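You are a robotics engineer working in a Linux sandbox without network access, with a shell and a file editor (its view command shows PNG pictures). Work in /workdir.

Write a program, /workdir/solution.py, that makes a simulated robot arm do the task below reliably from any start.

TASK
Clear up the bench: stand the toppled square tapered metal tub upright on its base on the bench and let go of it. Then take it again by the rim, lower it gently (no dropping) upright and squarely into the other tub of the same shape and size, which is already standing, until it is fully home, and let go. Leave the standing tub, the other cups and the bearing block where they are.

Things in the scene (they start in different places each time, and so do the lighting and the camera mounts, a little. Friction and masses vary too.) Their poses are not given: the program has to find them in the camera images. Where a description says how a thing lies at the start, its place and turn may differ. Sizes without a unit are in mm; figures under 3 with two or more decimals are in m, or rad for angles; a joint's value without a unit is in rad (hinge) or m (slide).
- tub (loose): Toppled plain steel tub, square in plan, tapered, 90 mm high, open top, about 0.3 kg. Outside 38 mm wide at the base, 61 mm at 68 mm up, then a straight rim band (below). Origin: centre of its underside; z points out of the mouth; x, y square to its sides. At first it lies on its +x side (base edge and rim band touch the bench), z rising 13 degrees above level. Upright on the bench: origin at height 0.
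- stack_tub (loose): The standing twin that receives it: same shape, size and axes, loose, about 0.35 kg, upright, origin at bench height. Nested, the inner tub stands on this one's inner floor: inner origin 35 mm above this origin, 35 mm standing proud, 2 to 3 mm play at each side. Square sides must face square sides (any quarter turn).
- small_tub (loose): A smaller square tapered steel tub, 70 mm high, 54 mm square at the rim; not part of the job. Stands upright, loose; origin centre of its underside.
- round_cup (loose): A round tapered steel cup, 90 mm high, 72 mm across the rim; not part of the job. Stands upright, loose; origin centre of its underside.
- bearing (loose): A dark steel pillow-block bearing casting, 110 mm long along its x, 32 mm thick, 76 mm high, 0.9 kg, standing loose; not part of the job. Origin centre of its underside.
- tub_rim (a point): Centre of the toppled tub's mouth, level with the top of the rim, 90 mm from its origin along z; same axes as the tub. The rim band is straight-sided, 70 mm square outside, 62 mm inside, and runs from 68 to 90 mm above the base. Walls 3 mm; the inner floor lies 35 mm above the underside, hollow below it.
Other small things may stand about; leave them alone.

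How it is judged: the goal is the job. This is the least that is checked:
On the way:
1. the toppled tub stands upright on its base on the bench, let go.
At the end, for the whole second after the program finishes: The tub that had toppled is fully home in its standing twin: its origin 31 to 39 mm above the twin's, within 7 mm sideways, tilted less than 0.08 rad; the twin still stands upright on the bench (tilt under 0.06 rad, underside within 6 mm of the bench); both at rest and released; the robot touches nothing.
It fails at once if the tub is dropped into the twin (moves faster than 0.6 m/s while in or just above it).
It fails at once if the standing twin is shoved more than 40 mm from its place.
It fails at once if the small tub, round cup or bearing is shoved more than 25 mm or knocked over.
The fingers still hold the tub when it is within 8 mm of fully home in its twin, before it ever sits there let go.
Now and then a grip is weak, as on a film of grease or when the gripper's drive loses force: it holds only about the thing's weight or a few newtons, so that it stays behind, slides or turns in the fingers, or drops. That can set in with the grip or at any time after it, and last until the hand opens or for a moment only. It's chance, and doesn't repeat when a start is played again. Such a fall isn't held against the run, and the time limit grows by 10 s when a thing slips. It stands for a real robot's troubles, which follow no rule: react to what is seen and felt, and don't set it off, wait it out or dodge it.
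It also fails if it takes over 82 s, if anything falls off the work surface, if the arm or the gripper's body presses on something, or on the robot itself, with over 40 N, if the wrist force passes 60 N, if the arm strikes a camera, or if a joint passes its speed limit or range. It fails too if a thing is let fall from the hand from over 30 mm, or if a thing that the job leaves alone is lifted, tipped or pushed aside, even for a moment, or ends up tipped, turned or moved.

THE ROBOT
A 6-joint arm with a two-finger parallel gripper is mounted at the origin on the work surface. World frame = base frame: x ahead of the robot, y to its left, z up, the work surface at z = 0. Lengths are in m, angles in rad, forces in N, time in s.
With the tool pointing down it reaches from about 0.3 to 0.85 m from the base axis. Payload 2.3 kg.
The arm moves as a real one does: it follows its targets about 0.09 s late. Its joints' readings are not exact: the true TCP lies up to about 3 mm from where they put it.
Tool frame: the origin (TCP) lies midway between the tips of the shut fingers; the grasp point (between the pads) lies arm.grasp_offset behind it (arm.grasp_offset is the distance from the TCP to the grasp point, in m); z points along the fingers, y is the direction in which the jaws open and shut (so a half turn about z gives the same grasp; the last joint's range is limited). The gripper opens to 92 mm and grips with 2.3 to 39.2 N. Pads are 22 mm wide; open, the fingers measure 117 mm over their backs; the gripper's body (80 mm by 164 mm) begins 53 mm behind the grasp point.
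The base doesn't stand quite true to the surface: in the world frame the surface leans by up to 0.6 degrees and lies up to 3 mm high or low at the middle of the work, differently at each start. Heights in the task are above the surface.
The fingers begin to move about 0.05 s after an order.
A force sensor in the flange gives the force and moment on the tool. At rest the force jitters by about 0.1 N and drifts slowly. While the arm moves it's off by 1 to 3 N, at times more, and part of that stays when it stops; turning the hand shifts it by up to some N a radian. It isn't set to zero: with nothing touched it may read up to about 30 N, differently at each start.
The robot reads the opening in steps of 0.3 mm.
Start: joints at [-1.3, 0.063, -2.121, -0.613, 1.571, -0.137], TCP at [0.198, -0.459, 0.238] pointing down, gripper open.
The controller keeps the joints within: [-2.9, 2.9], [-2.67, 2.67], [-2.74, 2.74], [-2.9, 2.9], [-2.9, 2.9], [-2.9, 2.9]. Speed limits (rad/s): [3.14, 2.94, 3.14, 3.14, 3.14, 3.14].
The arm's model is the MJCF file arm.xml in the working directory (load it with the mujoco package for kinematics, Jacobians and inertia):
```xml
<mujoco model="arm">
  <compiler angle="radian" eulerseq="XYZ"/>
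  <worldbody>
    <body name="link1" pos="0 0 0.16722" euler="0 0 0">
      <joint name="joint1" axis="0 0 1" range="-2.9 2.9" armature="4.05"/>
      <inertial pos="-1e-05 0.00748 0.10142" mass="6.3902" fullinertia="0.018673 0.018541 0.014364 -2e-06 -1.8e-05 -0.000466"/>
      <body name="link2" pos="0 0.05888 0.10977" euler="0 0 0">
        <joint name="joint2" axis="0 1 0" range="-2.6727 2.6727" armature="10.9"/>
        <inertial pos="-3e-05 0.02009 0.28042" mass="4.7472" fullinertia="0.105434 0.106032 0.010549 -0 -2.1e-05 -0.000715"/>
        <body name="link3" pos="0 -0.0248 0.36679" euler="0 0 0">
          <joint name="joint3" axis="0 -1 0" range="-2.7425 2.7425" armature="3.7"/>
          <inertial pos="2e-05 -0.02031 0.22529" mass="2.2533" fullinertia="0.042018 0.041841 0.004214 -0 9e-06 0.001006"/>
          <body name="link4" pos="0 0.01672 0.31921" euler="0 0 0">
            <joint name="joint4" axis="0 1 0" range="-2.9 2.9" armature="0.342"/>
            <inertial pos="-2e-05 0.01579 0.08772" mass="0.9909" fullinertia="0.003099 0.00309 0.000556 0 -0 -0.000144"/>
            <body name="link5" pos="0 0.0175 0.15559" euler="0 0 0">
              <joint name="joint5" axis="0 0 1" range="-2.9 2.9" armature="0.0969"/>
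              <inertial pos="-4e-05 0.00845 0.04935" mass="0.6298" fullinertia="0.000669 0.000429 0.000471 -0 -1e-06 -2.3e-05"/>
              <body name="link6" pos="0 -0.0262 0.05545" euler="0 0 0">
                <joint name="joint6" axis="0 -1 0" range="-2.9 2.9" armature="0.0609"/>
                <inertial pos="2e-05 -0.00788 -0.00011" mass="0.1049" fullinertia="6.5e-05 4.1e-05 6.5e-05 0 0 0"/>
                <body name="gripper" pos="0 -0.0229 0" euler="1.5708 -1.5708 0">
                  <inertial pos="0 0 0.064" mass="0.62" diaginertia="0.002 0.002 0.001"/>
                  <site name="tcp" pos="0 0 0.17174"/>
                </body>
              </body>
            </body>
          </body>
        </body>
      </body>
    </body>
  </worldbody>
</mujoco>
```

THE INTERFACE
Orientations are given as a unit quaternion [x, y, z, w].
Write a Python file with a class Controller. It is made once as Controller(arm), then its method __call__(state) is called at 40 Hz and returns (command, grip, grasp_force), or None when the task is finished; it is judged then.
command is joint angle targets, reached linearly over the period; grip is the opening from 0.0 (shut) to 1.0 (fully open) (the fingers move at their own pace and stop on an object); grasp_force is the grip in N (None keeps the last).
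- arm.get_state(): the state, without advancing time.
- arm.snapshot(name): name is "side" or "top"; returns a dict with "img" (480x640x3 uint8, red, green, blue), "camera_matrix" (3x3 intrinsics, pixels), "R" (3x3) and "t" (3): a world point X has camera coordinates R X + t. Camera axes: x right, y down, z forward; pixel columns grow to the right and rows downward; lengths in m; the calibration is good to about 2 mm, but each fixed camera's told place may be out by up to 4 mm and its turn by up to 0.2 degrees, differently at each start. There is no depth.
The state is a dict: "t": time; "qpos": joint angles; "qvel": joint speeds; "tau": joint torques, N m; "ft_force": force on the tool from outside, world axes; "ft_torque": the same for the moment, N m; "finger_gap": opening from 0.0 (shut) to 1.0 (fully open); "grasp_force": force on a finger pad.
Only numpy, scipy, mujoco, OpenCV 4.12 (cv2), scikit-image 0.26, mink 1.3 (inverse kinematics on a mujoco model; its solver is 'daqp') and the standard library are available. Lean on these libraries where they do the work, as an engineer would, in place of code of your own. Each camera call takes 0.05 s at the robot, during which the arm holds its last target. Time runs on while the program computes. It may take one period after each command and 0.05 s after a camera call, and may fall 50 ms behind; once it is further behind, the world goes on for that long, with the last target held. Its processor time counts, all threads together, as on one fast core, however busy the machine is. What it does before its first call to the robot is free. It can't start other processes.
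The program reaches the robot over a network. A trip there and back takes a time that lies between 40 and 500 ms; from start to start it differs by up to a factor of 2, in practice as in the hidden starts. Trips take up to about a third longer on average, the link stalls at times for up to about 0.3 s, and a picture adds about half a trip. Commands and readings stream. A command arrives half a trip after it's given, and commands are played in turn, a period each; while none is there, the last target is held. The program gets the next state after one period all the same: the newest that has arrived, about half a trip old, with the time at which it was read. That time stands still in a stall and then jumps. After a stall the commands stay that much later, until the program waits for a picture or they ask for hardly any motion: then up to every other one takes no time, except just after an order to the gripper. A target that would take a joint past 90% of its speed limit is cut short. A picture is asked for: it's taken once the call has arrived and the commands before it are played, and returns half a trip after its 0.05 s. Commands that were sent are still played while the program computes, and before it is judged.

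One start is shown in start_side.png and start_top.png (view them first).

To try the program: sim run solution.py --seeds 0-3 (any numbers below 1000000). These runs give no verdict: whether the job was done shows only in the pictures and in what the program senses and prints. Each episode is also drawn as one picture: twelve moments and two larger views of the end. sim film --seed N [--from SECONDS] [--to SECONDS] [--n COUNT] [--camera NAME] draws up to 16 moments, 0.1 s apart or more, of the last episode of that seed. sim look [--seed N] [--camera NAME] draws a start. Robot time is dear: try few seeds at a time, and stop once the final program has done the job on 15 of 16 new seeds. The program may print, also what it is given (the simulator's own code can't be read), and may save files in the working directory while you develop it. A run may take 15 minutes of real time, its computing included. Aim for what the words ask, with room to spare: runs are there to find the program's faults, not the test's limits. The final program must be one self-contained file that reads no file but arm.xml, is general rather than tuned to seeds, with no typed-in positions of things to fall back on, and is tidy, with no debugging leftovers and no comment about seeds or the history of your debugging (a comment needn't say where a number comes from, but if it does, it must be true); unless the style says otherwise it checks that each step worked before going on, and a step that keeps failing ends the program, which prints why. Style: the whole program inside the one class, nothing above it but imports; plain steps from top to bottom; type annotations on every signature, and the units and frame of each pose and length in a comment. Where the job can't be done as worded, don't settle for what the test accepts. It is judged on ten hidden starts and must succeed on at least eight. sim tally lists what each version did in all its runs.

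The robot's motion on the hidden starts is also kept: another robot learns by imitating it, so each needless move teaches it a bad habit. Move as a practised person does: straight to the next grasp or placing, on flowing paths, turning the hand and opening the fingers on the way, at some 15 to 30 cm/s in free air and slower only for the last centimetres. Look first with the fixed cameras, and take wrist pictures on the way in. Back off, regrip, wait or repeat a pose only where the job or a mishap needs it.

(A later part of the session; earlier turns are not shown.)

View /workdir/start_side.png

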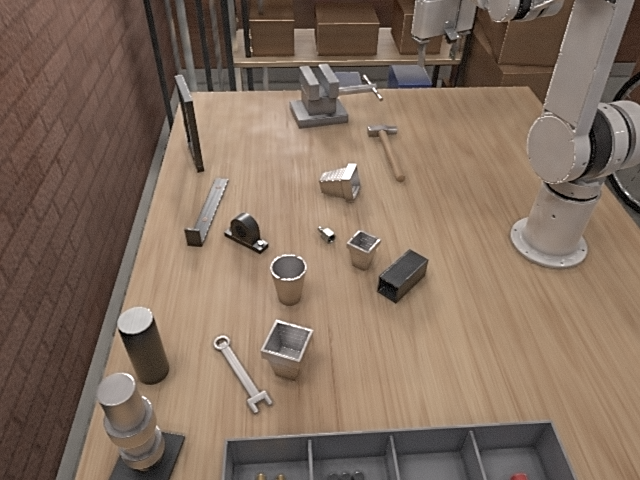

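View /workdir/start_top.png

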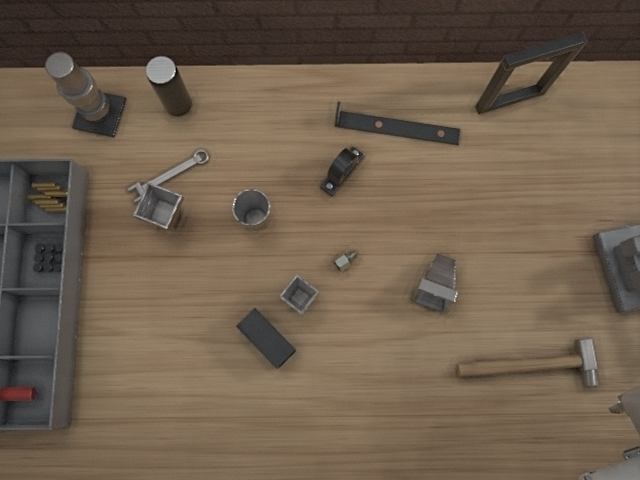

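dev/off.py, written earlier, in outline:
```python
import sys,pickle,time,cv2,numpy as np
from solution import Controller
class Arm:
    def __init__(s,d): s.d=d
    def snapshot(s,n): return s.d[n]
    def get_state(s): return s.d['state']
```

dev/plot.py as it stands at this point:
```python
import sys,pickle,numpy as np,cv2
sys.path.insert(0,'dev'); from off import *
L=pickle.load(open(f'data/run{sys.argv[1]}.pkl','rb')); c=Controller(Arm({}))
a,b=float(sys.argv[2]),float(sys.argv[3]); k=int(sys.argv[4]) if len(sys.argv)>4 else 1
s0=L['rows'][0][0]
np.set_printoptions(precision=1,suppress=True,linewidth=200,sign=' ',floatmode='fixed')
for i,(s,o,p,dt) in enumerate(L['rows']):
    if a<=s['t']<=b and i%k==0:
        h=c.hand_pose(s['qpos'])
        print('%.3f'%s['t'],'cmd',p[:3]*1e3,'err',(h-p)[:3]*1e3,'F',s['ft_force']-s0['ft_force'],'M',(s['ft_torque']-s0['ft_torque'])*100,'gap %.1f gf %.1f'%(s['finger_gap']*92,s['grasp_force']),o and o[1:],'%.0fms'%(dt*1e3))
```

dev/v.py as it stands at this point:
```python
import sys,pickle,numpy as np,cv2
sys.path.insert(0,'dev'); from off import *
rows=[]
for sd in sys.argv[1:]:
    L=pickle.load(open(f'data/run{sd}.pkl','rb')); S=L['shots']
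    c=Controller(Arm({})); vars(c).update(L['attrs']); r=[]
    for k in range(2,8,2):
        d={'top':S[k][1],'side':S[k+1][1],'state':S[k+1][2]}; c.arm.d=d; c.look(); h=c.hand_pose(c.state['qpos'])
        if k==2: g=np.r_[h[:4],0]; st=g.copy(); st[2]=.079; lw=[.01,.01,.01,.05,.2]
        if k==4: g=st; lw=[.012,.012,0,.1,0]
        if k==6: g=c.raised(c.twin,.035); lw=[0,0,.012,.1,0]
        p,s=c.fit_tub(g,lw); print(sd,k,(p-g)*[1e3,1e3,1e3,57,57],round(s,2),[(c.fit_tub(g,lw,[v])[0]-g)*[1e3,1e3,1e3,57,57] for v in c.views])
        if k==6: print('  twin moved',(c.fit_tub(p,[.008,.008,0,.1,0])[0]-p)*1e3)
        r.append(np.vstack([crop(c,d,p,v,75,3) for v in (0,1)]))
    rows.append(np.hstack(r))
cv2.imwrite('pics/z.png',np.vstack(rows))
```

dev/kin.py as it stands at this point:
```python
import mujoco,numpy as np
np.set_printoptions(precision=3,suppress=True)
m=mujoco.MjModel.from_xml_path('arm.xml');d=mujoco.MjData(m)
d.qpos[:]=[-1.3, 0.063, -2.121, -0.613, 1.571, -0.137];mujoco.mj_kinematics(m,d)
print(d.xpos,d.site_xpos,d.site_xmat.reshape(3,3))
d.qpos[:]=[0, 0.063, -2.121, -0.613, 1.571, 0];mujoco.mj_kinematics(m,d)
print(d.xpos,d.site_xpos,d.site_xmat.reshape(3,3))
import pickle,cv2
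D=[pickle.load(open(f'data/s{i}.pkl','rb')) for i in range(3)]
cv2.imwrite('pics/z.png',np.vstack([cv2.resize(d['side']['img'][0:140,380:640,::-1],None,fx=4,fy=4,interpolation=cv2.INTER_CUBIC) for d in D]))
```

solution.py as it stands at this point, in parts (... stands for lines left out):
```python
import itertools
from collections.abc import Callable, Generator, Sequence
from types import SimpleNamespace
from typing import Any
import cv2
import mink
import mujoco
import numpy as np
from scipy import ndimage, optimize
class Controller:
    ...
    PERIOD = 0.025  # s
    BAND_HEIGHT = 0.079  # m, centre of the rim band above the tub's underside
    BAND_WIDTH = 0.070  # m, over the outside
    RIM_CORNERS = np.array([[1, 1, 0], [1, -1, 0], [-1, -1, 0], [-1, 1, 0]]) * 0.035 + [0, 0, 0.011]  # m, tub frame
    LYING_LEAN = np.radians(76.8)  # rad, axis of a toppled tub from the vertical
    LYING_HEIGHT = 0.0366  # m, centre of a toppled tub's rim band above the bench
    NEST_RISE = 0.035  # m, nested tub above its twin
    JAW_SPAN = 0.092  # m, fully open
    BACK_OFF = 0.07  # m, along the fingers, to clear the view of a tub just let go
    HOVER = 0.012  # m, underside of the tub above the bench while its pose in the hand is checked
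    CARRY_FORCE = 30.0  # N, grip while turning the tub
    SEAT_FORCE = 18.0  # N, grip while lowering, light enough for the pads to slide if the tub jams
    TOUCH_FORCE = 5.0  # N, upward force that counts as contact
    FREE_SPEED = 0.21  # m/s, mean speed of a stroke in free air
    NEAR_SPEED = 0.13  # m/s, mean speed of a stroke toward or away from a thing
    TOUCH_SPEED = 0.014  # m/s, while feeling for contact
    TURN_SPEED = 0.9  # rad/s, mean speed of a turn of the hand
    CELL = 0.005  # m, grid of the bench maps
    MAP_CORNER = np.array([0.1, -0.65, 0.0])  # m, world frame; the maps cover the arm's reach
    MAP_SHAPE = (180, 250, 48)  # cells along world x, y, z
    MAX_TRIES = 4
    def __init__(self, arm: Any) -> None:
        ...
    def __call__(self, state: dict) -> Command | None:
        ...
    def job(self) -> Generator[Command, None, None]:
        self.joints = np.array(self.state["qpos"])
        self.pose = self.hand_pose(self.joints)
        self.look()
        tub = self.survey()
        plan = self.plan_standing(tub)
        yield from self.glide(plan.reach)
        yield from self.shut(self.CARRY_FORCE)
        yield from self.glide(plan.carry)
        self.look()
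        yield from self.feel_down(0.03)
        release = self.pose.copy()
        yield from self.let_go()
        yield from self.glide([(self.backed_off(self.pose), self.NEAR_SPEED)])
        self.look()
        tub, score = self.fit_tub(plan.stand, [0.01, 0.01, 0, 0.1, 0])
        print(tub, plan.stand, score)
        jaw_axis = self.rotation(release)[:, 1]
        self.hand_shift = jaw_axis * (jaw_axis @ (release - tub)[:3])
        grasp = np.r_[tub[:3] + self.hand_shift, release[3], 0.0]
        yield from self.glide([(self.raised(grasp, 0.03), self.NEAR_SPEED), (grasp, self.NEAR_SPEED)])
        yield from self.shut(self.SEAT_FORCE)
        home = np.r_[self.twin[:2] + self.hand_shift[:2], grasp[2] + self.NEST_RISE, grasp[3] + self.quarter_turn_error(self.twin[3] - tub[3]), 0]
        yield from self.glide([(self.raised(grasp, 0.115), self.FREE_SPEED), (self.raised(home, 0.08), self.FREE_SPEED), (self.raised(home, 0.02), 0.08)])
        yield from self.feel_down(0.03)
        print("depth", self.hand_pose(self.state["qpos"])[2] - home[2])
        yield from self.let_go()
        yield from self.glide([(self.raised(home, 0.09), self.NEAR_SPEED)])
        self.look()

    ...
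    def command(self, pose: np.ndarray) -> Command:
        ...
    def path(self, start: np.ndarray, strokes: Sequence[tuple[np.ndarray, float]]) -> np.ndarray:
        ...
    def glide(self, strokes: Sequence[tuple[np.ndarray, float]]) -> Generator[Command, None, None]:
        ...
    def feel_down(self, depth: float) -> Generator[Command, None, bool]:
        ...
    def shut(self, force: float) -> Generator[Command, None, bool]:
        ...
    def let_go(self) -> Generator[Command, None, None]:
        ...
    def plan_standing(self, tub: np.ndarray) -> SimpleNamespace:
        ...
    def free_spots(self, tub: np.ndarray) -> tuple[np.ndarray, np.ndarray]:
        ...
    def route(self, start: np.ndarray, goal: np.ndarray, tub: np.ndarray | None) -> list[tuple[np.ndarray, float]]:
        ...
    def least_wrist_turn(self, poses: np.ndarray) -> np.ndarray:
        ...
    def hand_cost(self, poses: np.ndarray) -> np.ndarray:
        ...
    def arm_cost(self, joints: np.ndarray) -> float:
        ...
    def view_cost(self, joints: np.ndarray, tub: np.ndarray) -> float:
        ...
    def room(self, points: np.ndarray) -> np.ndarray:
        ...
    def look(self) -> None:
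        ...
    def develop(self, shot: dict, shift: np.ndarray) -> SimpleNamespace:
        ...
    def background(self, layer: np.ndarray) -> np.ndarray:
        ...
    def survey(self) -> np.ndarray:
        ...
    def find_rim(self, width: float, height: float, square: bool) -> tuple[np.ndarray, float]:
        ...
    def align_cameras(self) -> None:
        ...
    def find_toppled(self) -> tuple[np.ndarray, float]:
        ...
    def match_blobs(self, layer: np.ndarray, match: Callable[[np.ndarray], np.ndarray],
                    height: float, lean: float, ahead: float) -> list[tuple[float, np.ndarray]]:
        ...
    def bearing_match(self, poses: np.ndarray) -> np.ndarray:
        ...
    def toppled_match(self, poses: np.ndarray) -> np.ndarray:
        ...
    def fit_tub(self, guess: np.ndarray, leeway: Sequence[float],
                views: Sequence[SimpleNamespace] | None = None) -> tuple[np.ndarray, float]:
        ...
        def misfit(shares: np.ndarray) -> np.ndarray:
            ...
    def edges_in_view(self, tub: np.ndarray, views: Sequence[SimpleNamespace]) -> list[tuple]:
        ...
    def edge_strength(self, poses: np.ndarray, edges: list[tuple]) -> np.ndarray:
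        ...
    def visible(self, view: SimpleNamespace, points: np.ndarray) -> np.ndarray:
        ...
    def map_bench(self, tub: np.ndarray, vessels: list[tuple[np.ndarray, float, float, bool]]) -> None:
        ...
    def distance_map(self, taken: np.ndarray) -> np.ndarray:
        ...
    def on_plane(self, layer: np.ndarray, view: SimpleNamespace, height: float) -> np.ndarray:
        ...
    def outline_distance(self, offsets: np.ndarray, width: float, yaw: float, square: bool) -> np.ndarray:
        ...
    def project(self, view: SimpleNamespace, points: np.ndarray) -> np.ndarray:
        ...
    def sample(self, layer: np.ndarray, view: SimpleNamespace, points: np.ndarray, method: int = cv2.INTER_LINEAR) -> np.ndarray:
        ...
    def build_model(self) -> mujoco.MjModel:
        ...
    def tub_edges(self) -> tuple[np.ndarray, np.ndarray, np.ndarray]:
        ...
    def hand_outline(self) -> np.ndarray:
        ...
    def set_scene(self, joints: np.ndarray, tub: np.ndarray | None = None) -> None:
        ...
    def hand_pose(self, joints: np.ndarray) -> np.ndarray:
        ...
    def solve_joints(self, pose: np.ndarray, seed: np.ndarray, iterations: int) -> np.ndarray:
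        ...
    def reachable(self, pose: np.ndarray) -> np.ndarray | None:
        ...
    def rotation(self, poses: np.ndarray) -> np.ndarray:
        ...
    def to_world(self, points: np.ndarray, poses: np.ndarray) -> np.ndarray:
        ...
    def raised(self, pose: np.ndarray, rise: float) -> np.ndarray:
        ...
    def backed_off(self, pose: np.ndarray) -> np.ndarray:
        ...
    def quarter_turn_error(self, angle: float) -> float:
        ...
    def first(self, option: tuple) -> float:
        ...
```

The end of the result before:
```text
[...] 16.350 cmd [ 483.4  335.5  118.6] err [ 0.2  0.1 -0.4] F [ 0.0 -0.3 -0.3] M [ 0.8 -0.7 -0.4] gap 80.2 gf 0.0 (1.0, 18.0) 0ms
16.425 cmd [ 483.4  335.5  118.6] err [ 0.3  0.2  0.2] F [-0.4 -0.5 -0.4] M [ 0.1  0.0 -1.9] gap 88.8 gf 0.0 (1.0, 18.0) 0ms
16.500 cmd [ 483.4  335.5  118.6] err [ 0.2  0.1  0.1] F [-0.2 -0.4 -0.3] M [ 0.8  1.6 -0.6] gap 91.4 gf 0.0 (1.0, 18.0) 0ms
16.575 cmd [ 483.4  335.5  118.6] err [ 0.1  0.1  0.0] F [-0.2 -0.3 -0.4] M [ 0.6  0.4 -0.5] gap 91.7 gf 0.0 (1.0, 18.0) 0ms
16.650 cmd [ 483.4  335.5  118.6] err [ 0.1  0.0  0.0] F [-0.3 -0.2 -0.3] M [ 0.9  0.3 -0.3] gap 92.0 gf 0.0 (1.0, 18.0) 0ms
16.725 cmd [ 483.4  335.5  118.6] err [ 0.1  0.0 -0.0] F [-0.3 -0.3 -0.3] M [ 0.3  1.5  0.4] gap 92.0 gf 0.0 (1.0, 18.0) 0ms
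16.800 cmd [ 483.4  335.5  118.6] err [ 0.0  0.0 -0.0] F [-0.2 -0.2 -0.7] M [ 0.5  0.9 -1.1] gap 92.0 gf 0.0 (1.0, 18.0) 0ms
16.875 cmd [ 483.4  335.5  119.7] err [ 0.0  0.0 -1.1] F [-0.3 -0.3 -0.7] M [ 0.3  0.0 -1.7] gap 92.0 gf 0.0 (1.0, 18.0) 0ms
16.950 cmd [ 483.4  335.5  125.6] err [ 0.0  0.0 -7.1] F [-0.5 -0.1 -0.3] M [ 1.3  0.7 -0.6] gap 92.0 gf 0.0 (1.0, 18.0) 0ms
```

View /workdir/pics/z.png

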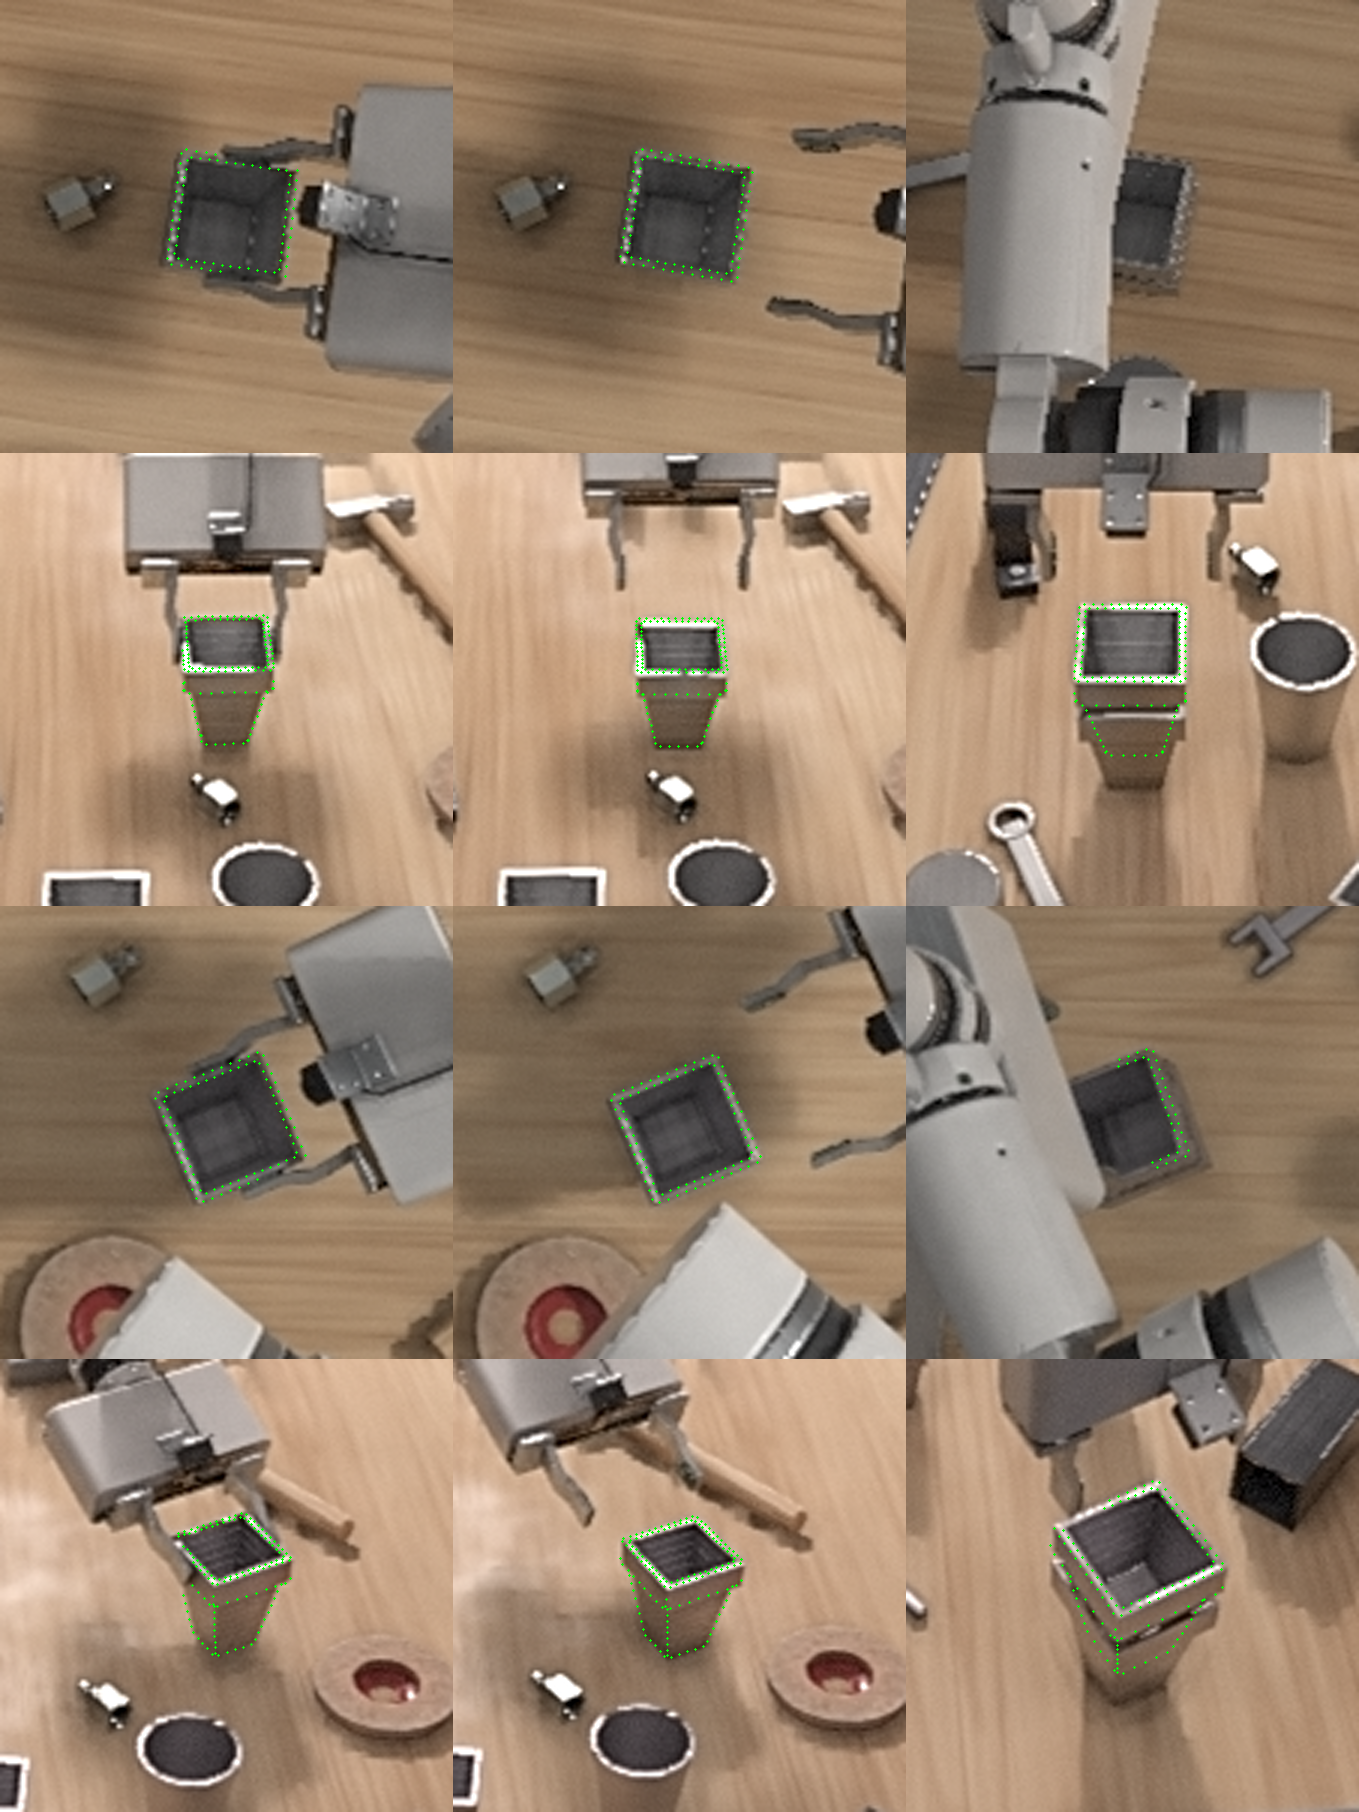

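```bash
cd /workdir; cat > dev/h.py <<'E'
import sys,pickle,numpy as np,cv2,itertools
sys.path.insert(0,'dev'); from off import *
rows=[]
def box(im,c,v,h,lo,hi,col,o,z):
    P=np.array(list(itertools.product(*zip(lo,hi)))); uv=(c.project(v,c.to_world(P,h))-o+.5)*z
    for i in range(8):
        for b in (1,2,4):
            if not i&b: cv2.line(im,tuple(uv[i].astype(int)),tuple(uv[i|b].astype(int)),col,1)
for sd,k in ((2,4),(3,4),(3,6),(2,0)):
    L=pickle.load(open(f'data/run{sd}.pkl','rb')); S=L['shots']; c=Controller(Arm({})); vars(c).update(L['attrs'])
    d={'top':S[k][1],'side':S[k+1][1],'state':S[k+1][2]}; c.arm.d=d; c.look(); h=c.hand_pose(c.state['qpos']); r=[]
    for n,v in zip(('top','side'),c.views):
        o=np.clip(c.project(v,c.to_world(np.array([[0,0,.06]]),h))[0].astype(int)-70,0,[500,340])
        im=cv2.resize(d[n]['img'][o[1]:o[1]+140,o[0]:o[0]+140,::-1],None,fx=5,fy=5,interpolation=cv2.INTER_CUBIC)
        box(im,c,v,h,(-.022,-.082,.053),(.022,.082,.14),(0,255,0),o,5); box(im,c,v,h,(-.058,-.016,.053),(-.022,.016,.09),(0,0,255),o,5)
        r.append(im)
    rows.append(r)
cv2.imwrite('pics/z.png',np.vstack([np.hstack(rows[0]),np.hstack(rows[1]),np.hstack([rows[2][1],rows[3][1]])]))
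E
python dev/h.py
sed 's/home = np.r_\[self.twin\[:2\] + self.hand_shift\[:2\],/home = np.r_[self.twin[:2] + self.hand_shift[:2] + [0.0055, 0],/; s/(self.raised(home, 0.02), 0.08)/(self.raised(home, 0.04), 0.08)/; s/feel_down(0.03)/feel_down(0.05)/' solution.py > dev/t.py; cat dev/tail.py >> dev/t.py; sim run dev/t.py --seeds 2; mv data/r_ab9705.pkl data/run902.pkl; python dev/plot.py 902 14 18 2
```

View /workdir/pics/z.png

```text
seed 2: ran (19.76 s, 0.39 s of it while the program computed)
  peaks (forces smoothed over 0.04 s; joint_speed as a share of its limit): {'wrist_N': 21.21, 'joint_speed': 0.73}
  printed:
    [ 0.508  -0.13    0.079  -1.6374  0.    ] [ 0.505  -0.14    0.079  -1.6116  0.    ] 0.3466975599820421
    depth 0.004025829792269772
    log ab9705
seed 2 drawn, picture: /workdir/pics/film_15_2.png
1 run
14.000 cmd [ 618.0  145.4  149.1] err [-0.3 -0.7  3.1] F [-1.1 -1.3 -3.7] M [-15.8  -4.0   3.1] gap 70.2 gf 18.0 (0.0, 18.0) 1ms
14.050 cmd [ 618.0  145.4  148.4] err [ 0.1 -0.6  4.2] F [-0.6 -0.9 -3.6] M [-15.5  -1.7   2.5] gap 70.2 gf 18.0 (0.0, 18.0) 2ms
14.100 cmd [ 618.0  145.4  147.7] err [ 0.4 -0.6  5.0] F [-0.5 -1.1 -3.6] M [-12.8  -1.0   3.3] gap 70.2 gf 18.0 (0.0, 18.0) 0ms
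14.150 cmd [ 618.0  145.4  147.0] err [ 0.6 -0.5  5.3] F [-0.4 -1.0 -3.4] M [-15.3  -0.9   2.8] gap 70.2 gf 18.0 (0.0, 18.0) 1ms
14.200 cmd [ 618.0  145.4  146.3] err [ 0.8 -0.4  5.2] F [-0.8 -1.2 -3.5] M [-14.7  -1.5   2.7] gap 70.2 gf 18.0 (0.0, 18.0) 1ms
14.250 cmd [ 618.0  145.4  145.6] err [ 0.9 -0.3  5.0] F [-0.6 -1.0 -3.7] M [-16.2  -1.7   1.9] gap 70.2 gf 18.0 (0.0, 18.0) 0ms
14.300 cmd [ 618.0  145.4  144.9] err [ 0.9 -0.1  4.7] F [-0.4 -0.5 -3.4] M [-15.9  -1.6   1.6] gap 70.2 gf 18.0 (0.0, 18.0) 0ms
14.350 cmd [ 618.0  145.4  144.2] err [ 0.8 -0.1  4.3] F [-0.8 -1.2 -3.5] M [-15.8  -2.0   2.5] gap 70.2 gf 18.0 (0.0, 18.0) 0ms
14.400 cmd [ 618.0  145.4  143.5] err [ 0.5 -0.0  3.9] F [-0.4 -1.3 -3.5] M [-15.8  -1.2   2.5] gap 70.2 gf 18.0 (0.0, 18.0) 0ms
14.450 cmd [ 618.0  145.4  142.8] err [ 0.3 -0.0  3.7] F [-0.6 -1.0 -3.5] M [-14.7   0.1   3.0] gap 70.2 gf 18.0 (0.0, 18.0) 0ms
14.500 cmd [ 618.0  145.4  142.1] err [ 0.2 -0.0  3.5] F [-0.6 -1.4 -3.5] M [-15.2  -1.5   2.7] gap 70.2 gf 18.0 (0.0, 18.0) 0ms
14.550 cmd [ 618.0  145.4  141.4] err [ 0.1 -0.0  3.4] F [-0.9 -0.9 -3.7] M [-16.2  -0.3   1.6] gap 70.2 gf 18.0 (0.0, 18.0) 1ms
14.600 cmd [ 618.0  145.4  140.7] err [ 0.1 -0.0  3.5] F [-0.6 -0.6 -3.1] M [-17.4  -0.0   2.1] gap 70.2 gf 18.0 (0.0, 18.0) 2ms
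14.650 cmd [ 618.0  145.4  140.0] err [ 0.1  0.0  3.5] F [-0.4 -0.8 -3.1] M [-16.3  -0.4   2.5] gap 70.2 gf 18.0 (0.0, 18.0) 0ms
14.700 cmd [ 618.0  145.4  139.3] err [ 0.1  0.0  3.4] F [-0.4 -1.1 -3.2] M [-15.7  -0.6   3.0] gap 70.2 gf 18.0 (0.0, 18.0) 1ms
14.750 cmd [ 618.0  145.4  138.6] err [ 0.1  0.0  3.4] F [-0.3 -1.1 -3.3] M [-16.0  -1.4   2.4] gap 70.2 gf 18.0 (0.0, 18.0) 2ms
14.800 cmd [ 618.0  145.4  137.9] err [ 0.1  0.0  3.4] F [-1.1 -1.0 -3.6] M [-15.2  -2.0   2.8] gap 70.2 gf 18.0 (0.0, 18.0) 0ms
14.850 cmd [ 618.0  145.4  137.2] err [ 0.0 -0.0  3.3] F [-0.8 -1.0 -3.6] M [-16.7  -1.8   1.8] gap 70.2 gf 18.0 (0.0, 18.0) 1ms
14.900 cmd [ 618.0  145.4  136.5] err [ 0.0  0.0  3.3] F [-0.6 -1.0 -3.3] M [-15.5  -1.2   3.5] gap 70.2 gf 18.0 (0.0, 18.0) 1ms
14.950 cmd [ 618.0  145.4  135.8] err [ 0.0  0.0  3.3] F [-0.8 -1.0 -3.3] M [-15.6  -1.7   2.2] gap 70.2 gf 18.0 (0.0, 18.0) 0ms
15.000 cmd [ 618.0  145.4  135.1] err [ 0.0  0.0  3.3] F [-0.9 -0.7 -3.2] M [-15.8  -0.7   2.4] gap 70.2 gf 18.0 (0.0, 18.0) 0ms
15.050 cmd [ 618.0  145.4  134.4] err [ 0.0  0.0  3.3] F [-0.8 -0.7 -3.2] M [-15.2  -1.8   2.1] gap 70.2 gf 18.0 (0.0, 18.0) 0ms
15.100 cmd [ 618.0  145.4  133.7] err [ 0.0  0.0  3.3] F [-1.5 -0.3 -3.2] M [-15.1  -1.1   0.7] gap 70.2 gf 18.0 (0.0, 18.0) 0ms
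15.150 cmd [ 618.0  145.4  133.0] err [ 0.0  0.0  3.3] F [-1.0 -0.7 -3.0] M [-15.7  -1.4   1.6] gap 70.2 gf 18.0 (0.0, 18.0) 0ms
15.200 cmd [ 618.0  145.4  132.3] err [ 0.0  0.0  3.3] F [-0.8 -0.6 -3.4] M [-15.7  -2.4   2.2] gap 70.2 gf 18.0 (0.0, 18.0) 0ms
15.250 cmd [ 618.0  145.4  131.6] err [ 0.0  0.0  3.3] F [-0.9 -0.8 -3.6] M [-15.5  -1.7   1.4] gap 70.2 gf 18.0 (0.0, 18.0) 1ms
15.300 cmd [ 618.0  145.4  130.9] err [ 0.0 -0.0  3.3] F [-0.7 -0.9 -3.2] M [-19.1  -1.4   1.6] gap 70.2 gf 18.0 (0.0, 18.0) 2ms
15.350 cmd [ 618.0  145.4  130.2] err [ 0.0 -0.0  3.3] F [-0.9 -1.0 -3.2] M [-23.7  -1.4   0.9] gap 70.2 gf 18.0 (0.0, 18.0) 0ms
15.400 cmd [ 618.0  145.4  129.5] err [ 0.0 -0.0  3.3] F [-0.5 -1.5 -2.6] M [-25.3  -1.1   1.3] gap 70.2 gf 18.0 (0.0, 18.0) 0ms
15.450 cmd [ 618.0  145.4  128.8] err [ 0.0 -0.0  3.3] F [-0.5 -1.6 -2.5] M [-25.6  -1.4   2.1] gap 70.2 gf 18.0 (0.0, 18.0) 0ms
15.500 cmd [ 618.0  145.4  128.1] err [ 0.0 -0.0  3.3] F [-0.9 -1.0 -2.6] M [-26.0  -0.8   0.5] gap 70.2 gf 18.0 (0.0, 18.0) 2ms
15.550 cmd [ 618.0  145.4  127.4] err [ 0.0 -0.0  3.3] F [-0.8 -1.2 -2.7] M [-26.4  -0.5   0.7] gap 70.2 gf 18.0 (0.0, 18.0) 0ms
15.600 cmd [ 618.0  145.4  126.7] err [ 0.0 -0.0  3.3] F [-1.1 -1.5 -2.9] M [-27.5  -0.8   0.3] gap 70.2 gf 18.0 (0.0, 18.0) 0ms
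15.650 cmd [ 618.0  145.4  126.0] err [ 0.0 -0.0  3.3] F [-0.7 -1.2 -3.1] M [-28.6  -1.4   0.2] gap 70.2 gf 18.0 (0.0, 18.0) 0ms
15.700 cmd [ 618.0  145.4  125.3] err [ 0.0 -0.0  3.3] F [-0.6 -1.6 -2.8] M [-29.5  -0.8   2.0] gap 70.2 gf 18.0 (0.0, 18.0) 2ms
15.750 cmd [ 618.0  145.4  124.6] err [ 0.0 -0.0  3.3] F [-1.1 -1.7 -2.9] M [-37.3  -1.8   3.4] gap 70.2 gf 18.0 (0.0, 18.0) 0ms
15.800 cmd [ 618.0  145.4  123.9] err [ 0.0 -0.0  3.3] F [-0.7 -1.4 -2.7] M [-37.3  -1.7   3.4] gap 70.2 gf 18.0 (0.0, 18.0) 0ms
15.850 cmd [ 618.0  145.4  123.2] err [ 0.0 -0.0  3.3] F [-1.0 -1.5 -2.7] M [-37.8  -1.0   2.7] gap 70.2 gf 18.0 (0.0, 18.0) 1ms
15.900 cmd [ 618.0  145.4  122.5] err [ 0.0 -0.0  3.3] F [-0.5 -1.2 -2.8] M [-37.9  -0.6   2.7] gap 70.2 gf 18.0 (0.0, 18.0) 0ms
15.950 cmd [ 618.0  145.4  121.8] err [ 0.0 -0.0  3.3] F [-0.5 -1.8 -2.7] M [-37.7  -0.1   2.1] gap 70.2 gf 18.0 (0.0, 18.0) 2ms
16.000 cmd [ 618.0  145.4  121.1] err [ 0.0 -0.0  3.3] F [-1.2 -2.1 -2.6] M [-37.4   5.7   2.5] gap 70.2 gf 18.0 (0.0, 18.0) 0ms
16.050 cmd [ 618.0  145.4  120.4] err [-0.0 -0.0  3.2] F [-1.3 -1.8 -2.5] M [-35.4   9.8   1.7] gap 70.2 gf 18.0 (0.0, 18.0) 1ms
16.100 cmd [ 618.0  145.4  119.7] err [-0.1 -0.0  3.2] F [-1.4 -1.4 -2.6] M [-34.6  12.1   2.6] gap 70.2 gf 18.0 (0.0, 18.0) 0ms
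16.150 cmd [ 618.0  145.4  119.0] err [-0.1 -0.0  3.2] F [-1.4 -1.9 -3.0] M [-34.2  13.4   2.8] gap 70.2 gf 18.0 (0.0, 18.0) 0ms
16.200 cmd [ 618.0  145.4  118.3] err [-0.1 -0.0  3.2] F [-1.1 -1.7 -2.8] M [-31.8  15.1   2.3] gap 70.2 gf 18.0 (0.0, 18.0) 0ms
16.250 cmd [ 618.0  145.4  117.6] err [-0.1 -0.0  3.2] F [-1.1 -1.8 -2.9] M [-30.9  16.4   2.4] gap 70.2 gf 18.0 (0.0, 18.0) 0ms
16.300 cmd [ 618.0  145.4  116.9] err [-0.1 -0.0  3.2] F [-0.9 -1.6 -2.7] M [-30.8  16.9   2.8] gap 70.2 gf 18.0 (0.0, 18.0) 1ms
16.350 cmd [ 618.0  145.4  116.2] err [-0.0 -0.0  3.2] F [-0.8 -1.6 -2.6] M [-30.3  16.0   3.0] gap 70.2 gf 18.0 (0.0, 18.0) 2ms
16.400 cmd [ 618.0  145.4  115.5] err [-0.0 -0.0  3.2] F [-1.0 -1.7 -3.2] M [-29.8  14.6   3.1] gap 70.2 gf 18.0 (0.0, 18.0) 0ms
16.450 cmd [ 618.0  145.4  114.8] err [-0.0 -0.0  3.3] F [-3.1 -1.8  1.1] M [-34.9  68.5   3.2] gap 70.2 gf 18.0 (0.0, 18.0) 2ms
16.500 cmd [ 618.0  145.4  118.1] err [ 0.5  0.1 -0.0] F [-2.6 -1.7  4.4] M [-27.6  74.9   4.4] gap 70.2 gf 18.0 (1.0, 18.0) 0ms
16.550 cmd [ 618.0  145.4  118.1] err [ 0.8  0.1 -0.1] F [-3.5 -1.8  7.9] M [-28.8  99.8   2.3] gap 70.2 gf 18.0 (1.0, 18.0) 1ms
16.600 cmd [ 618.0  145.4  118.1] err [ 1.2  0.2 -0.1] F [-4.8 -1.7 10.8] M [-29.4 119.8   3.4] gap 70.2 gf 18.0 (1.0, 18.0) 0ms
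16.650 cmd [ 618.0  145.4  118.1] err [ 1.5  0.2 -0.1] F [-4.5 -1.7 13.5] M [-30.6 123.6   3.2] gap 70.2 gf 18.0 (1.0, 18.0) 1ms
16.700 cmd [ 618.0  145.4  118.1] err [ 1.2  0.2 -0.1] F [-0.5 -1.1 -0.6] M [-15.7 -12.1   2.6] gap 70.9 gf 0.4 (1.0, 18.0) 1ms
16.750 cmd [ 618.0  145.4  118.1] err [ 0.7  0.1 -0.0] F [-1.1 -1.4  0.1] M [-14.5   0.6   2.1] gap 75.3 gf 0.0 (1.0, 18.0) 2ms
16.800 cmd [ 618.0  145.4  118.1] err [ 0.5  0.1  0.2] F [-0.9 -1.4  0.1] M [-14.5  -2.7   2.2] gap 81.1 gf 0.0 (1.0, 18.0) 0ms
16.850 cmd [ 618.0  145.4  118.1] err [ 0.4  0.1  0.2] F [-0.7 -1.4  0.1] M [-14.4  -1.8   3.8] gap 87.2 gf 0.0 (1.0, 18.0) 0ms
16.900 cmd [ 618.0  145.4  118.1] err [ 0.3  0.1  0.1] F [-0.9 -1.5  0.4] M [-14.6  -1.7   3.4] gap 90.4 gf 0.0 (1.0, 18.0) 1ms
16.950 cmd [ 618.0  145.4  118.1] err [ 0.2  0.1 -0.0] F [-0.8 -1.4  0.0] M [-14.6  -0.4   2.8] gap 91.4 gf 0.0 (1.0, 18.0) 0ms
17.000 cmd [ 618.0  145.4  118.1] err [ 0.2  0.1 -0.1] F [-0.6 -1.6 -0.1] M [-14.5  -1.4   3.4] gap 91.7 gf 0.0 (1.0, 18.0) 0ms
17.050 cmd [ 618.0  145.4  118.1] err [ 0.1  0.1 -0.2] F [-0.7 -1.3 -0.1] M [-14.5  -1.5   3.1] gap 92.0 gf 0.0 (1.0, 18.0) 0ms
17.100 cmd [ 618.0  145.4  118.1] err [ 0.1  0.0 -0.2] F [-0.7 -1.1 -0.1] M [-14.8  -1.2   2.8] gap 92.0 gf 0.0 (1.0, 18.0) 1ms
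17.150 cmd [ 618.0  145.4  118.1] err [ 0.0  0.0 -0.2] F [-0.9 -1.0 -0.1] M [-14.9  -1.9   2.6] gap 92.0 gf 0.0 (1.0, 18.0) 0ms
17.200 cmd [ 618.0  145.4  118.1] err [ 0.0  0.0 -0.2] F [-0.7 -1.3 -0.2] M [-15.3  -1.2   2.4] gap 92.0 gf 0.0 (1.0, 18.0) 0ms
17.250 cmd [ 618.0  145.4  118.1] err [ 0.0  0.0 -0.2] F [-0.7 -1.2 -0.2] M [-15.1  -2.5   2.9] gap 92.0 gf 0.0 (1.0, 18.0) 0ms
17.300 cmd [ 618.0  145.4  119.1] err [ 0.0  0.0 -1.1] F [-0.9 -1.2 -0.1] M [-15.2  -2.0   2.2] gap 92.0 gf 0.0 (1.0, 18.0) 2ms
17.350 cmd [ 618.0  145.4  122.3] err [ 0.0  0.1 -4.3] F [-0.6 -1.0 -0.0] M [-15.5  -2.1   3.0] gap 92.0 gf 0.0 (1.0, 18.0) 0ms
17.400 cmd [ 618.0  145.4  128.3] err [  0.0   0.0 -10.3] F [-0.9 -1.1 -0.3] M [-13.2  -3.0   3.1] gap 92.0 gf 0.0 (1.0, 18.0) 0ms
17.450 cmd [ 618.0  145.4  137.0] err [  0.0   0.0 -18.9] F [-0.7 -1.1 -0.2] M [-14.8  -2.3   2.4] gap 92.0 gf 0.0 (1.0, 18.0) 0ms
17.500 cmd [ 618.0  145.4  147.7] err [ -0.2   0.0 -29.6] F [-0.4 -1.4 -0.5] M [-14.3  -3.0   3.1] gap 92.0 gf 0.0 (1.0, 18.0) 0ms
17.550 cmd [ 618.0  145.4  159.7] err [ -0.9  -0.1 -41.1] F [-0.5 -0.9 -0.4] M [-15.2  -2.4   2.9] gap 92.0 gf 0.0 (1.0, 18.0) 0ms
17.600 cmd [ 618.0  145.4  171.7] err [ -1.9  -0.2 -50.9] F [ 0.1 -1.3 -0.4] M [-15.1  -0.9   2.8] gap 92.0 gf 0.0 (1.0, 18.0) 0ms
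17.650 cmd [ 618.0  145.4  182.8] err [ -2.6  -0.3 -56.7] F [-0.7 -1.4 -0.8] M [-15.5  -0.5   2.8] gap 92.0 gf 0.0 (1.0, 18.0) 0ms
17.700 cmd [ 618.0  145.4  192.0] err [ -2.7  -0.3 -57.1] F [-0.6 -1.7 -1.9] M [-14.9  -2.3   2.1] gap 92.0 gf 0.0 (1.0, 18.0) 0ms
17.750 cmd [ 618.0  145.4  198.6] err [ -2.4  -0.3 -52.0] F [-1.5 -1.9 -3.0] M [-14.8  -2.5   1.5] gap 92.0 gf 0.0 (1.0, 18.0) 0ms
17.800 cmd [ 618.0  145.4  202.5] err [ -1.7  -0.2 -42.4] F [-0.9 -1.9 -0.1] M [-15.0  -2.1   2.2] gap 92.0 gf 0.0 (1.0, 18.0) 1ms
17.850 cmd [ 618.0  145.4  203.9] err [ -0.8  -0.1 -29.9] F [-1.2 -0.4  0.7] M [-13.9  -2.2   1.6] gap 92.0 gf 0.0 (1.0, 18.0) 0ms
17.900 cmd [ 618.0  145.4  204.0] err [  0.0   0.0 -17.2] F [-1.3 -1.9  0.6] M [-14.8  -1.1   2.0] gap 92.0 gf 0.0 (1.0, 18.0) 0ms
```

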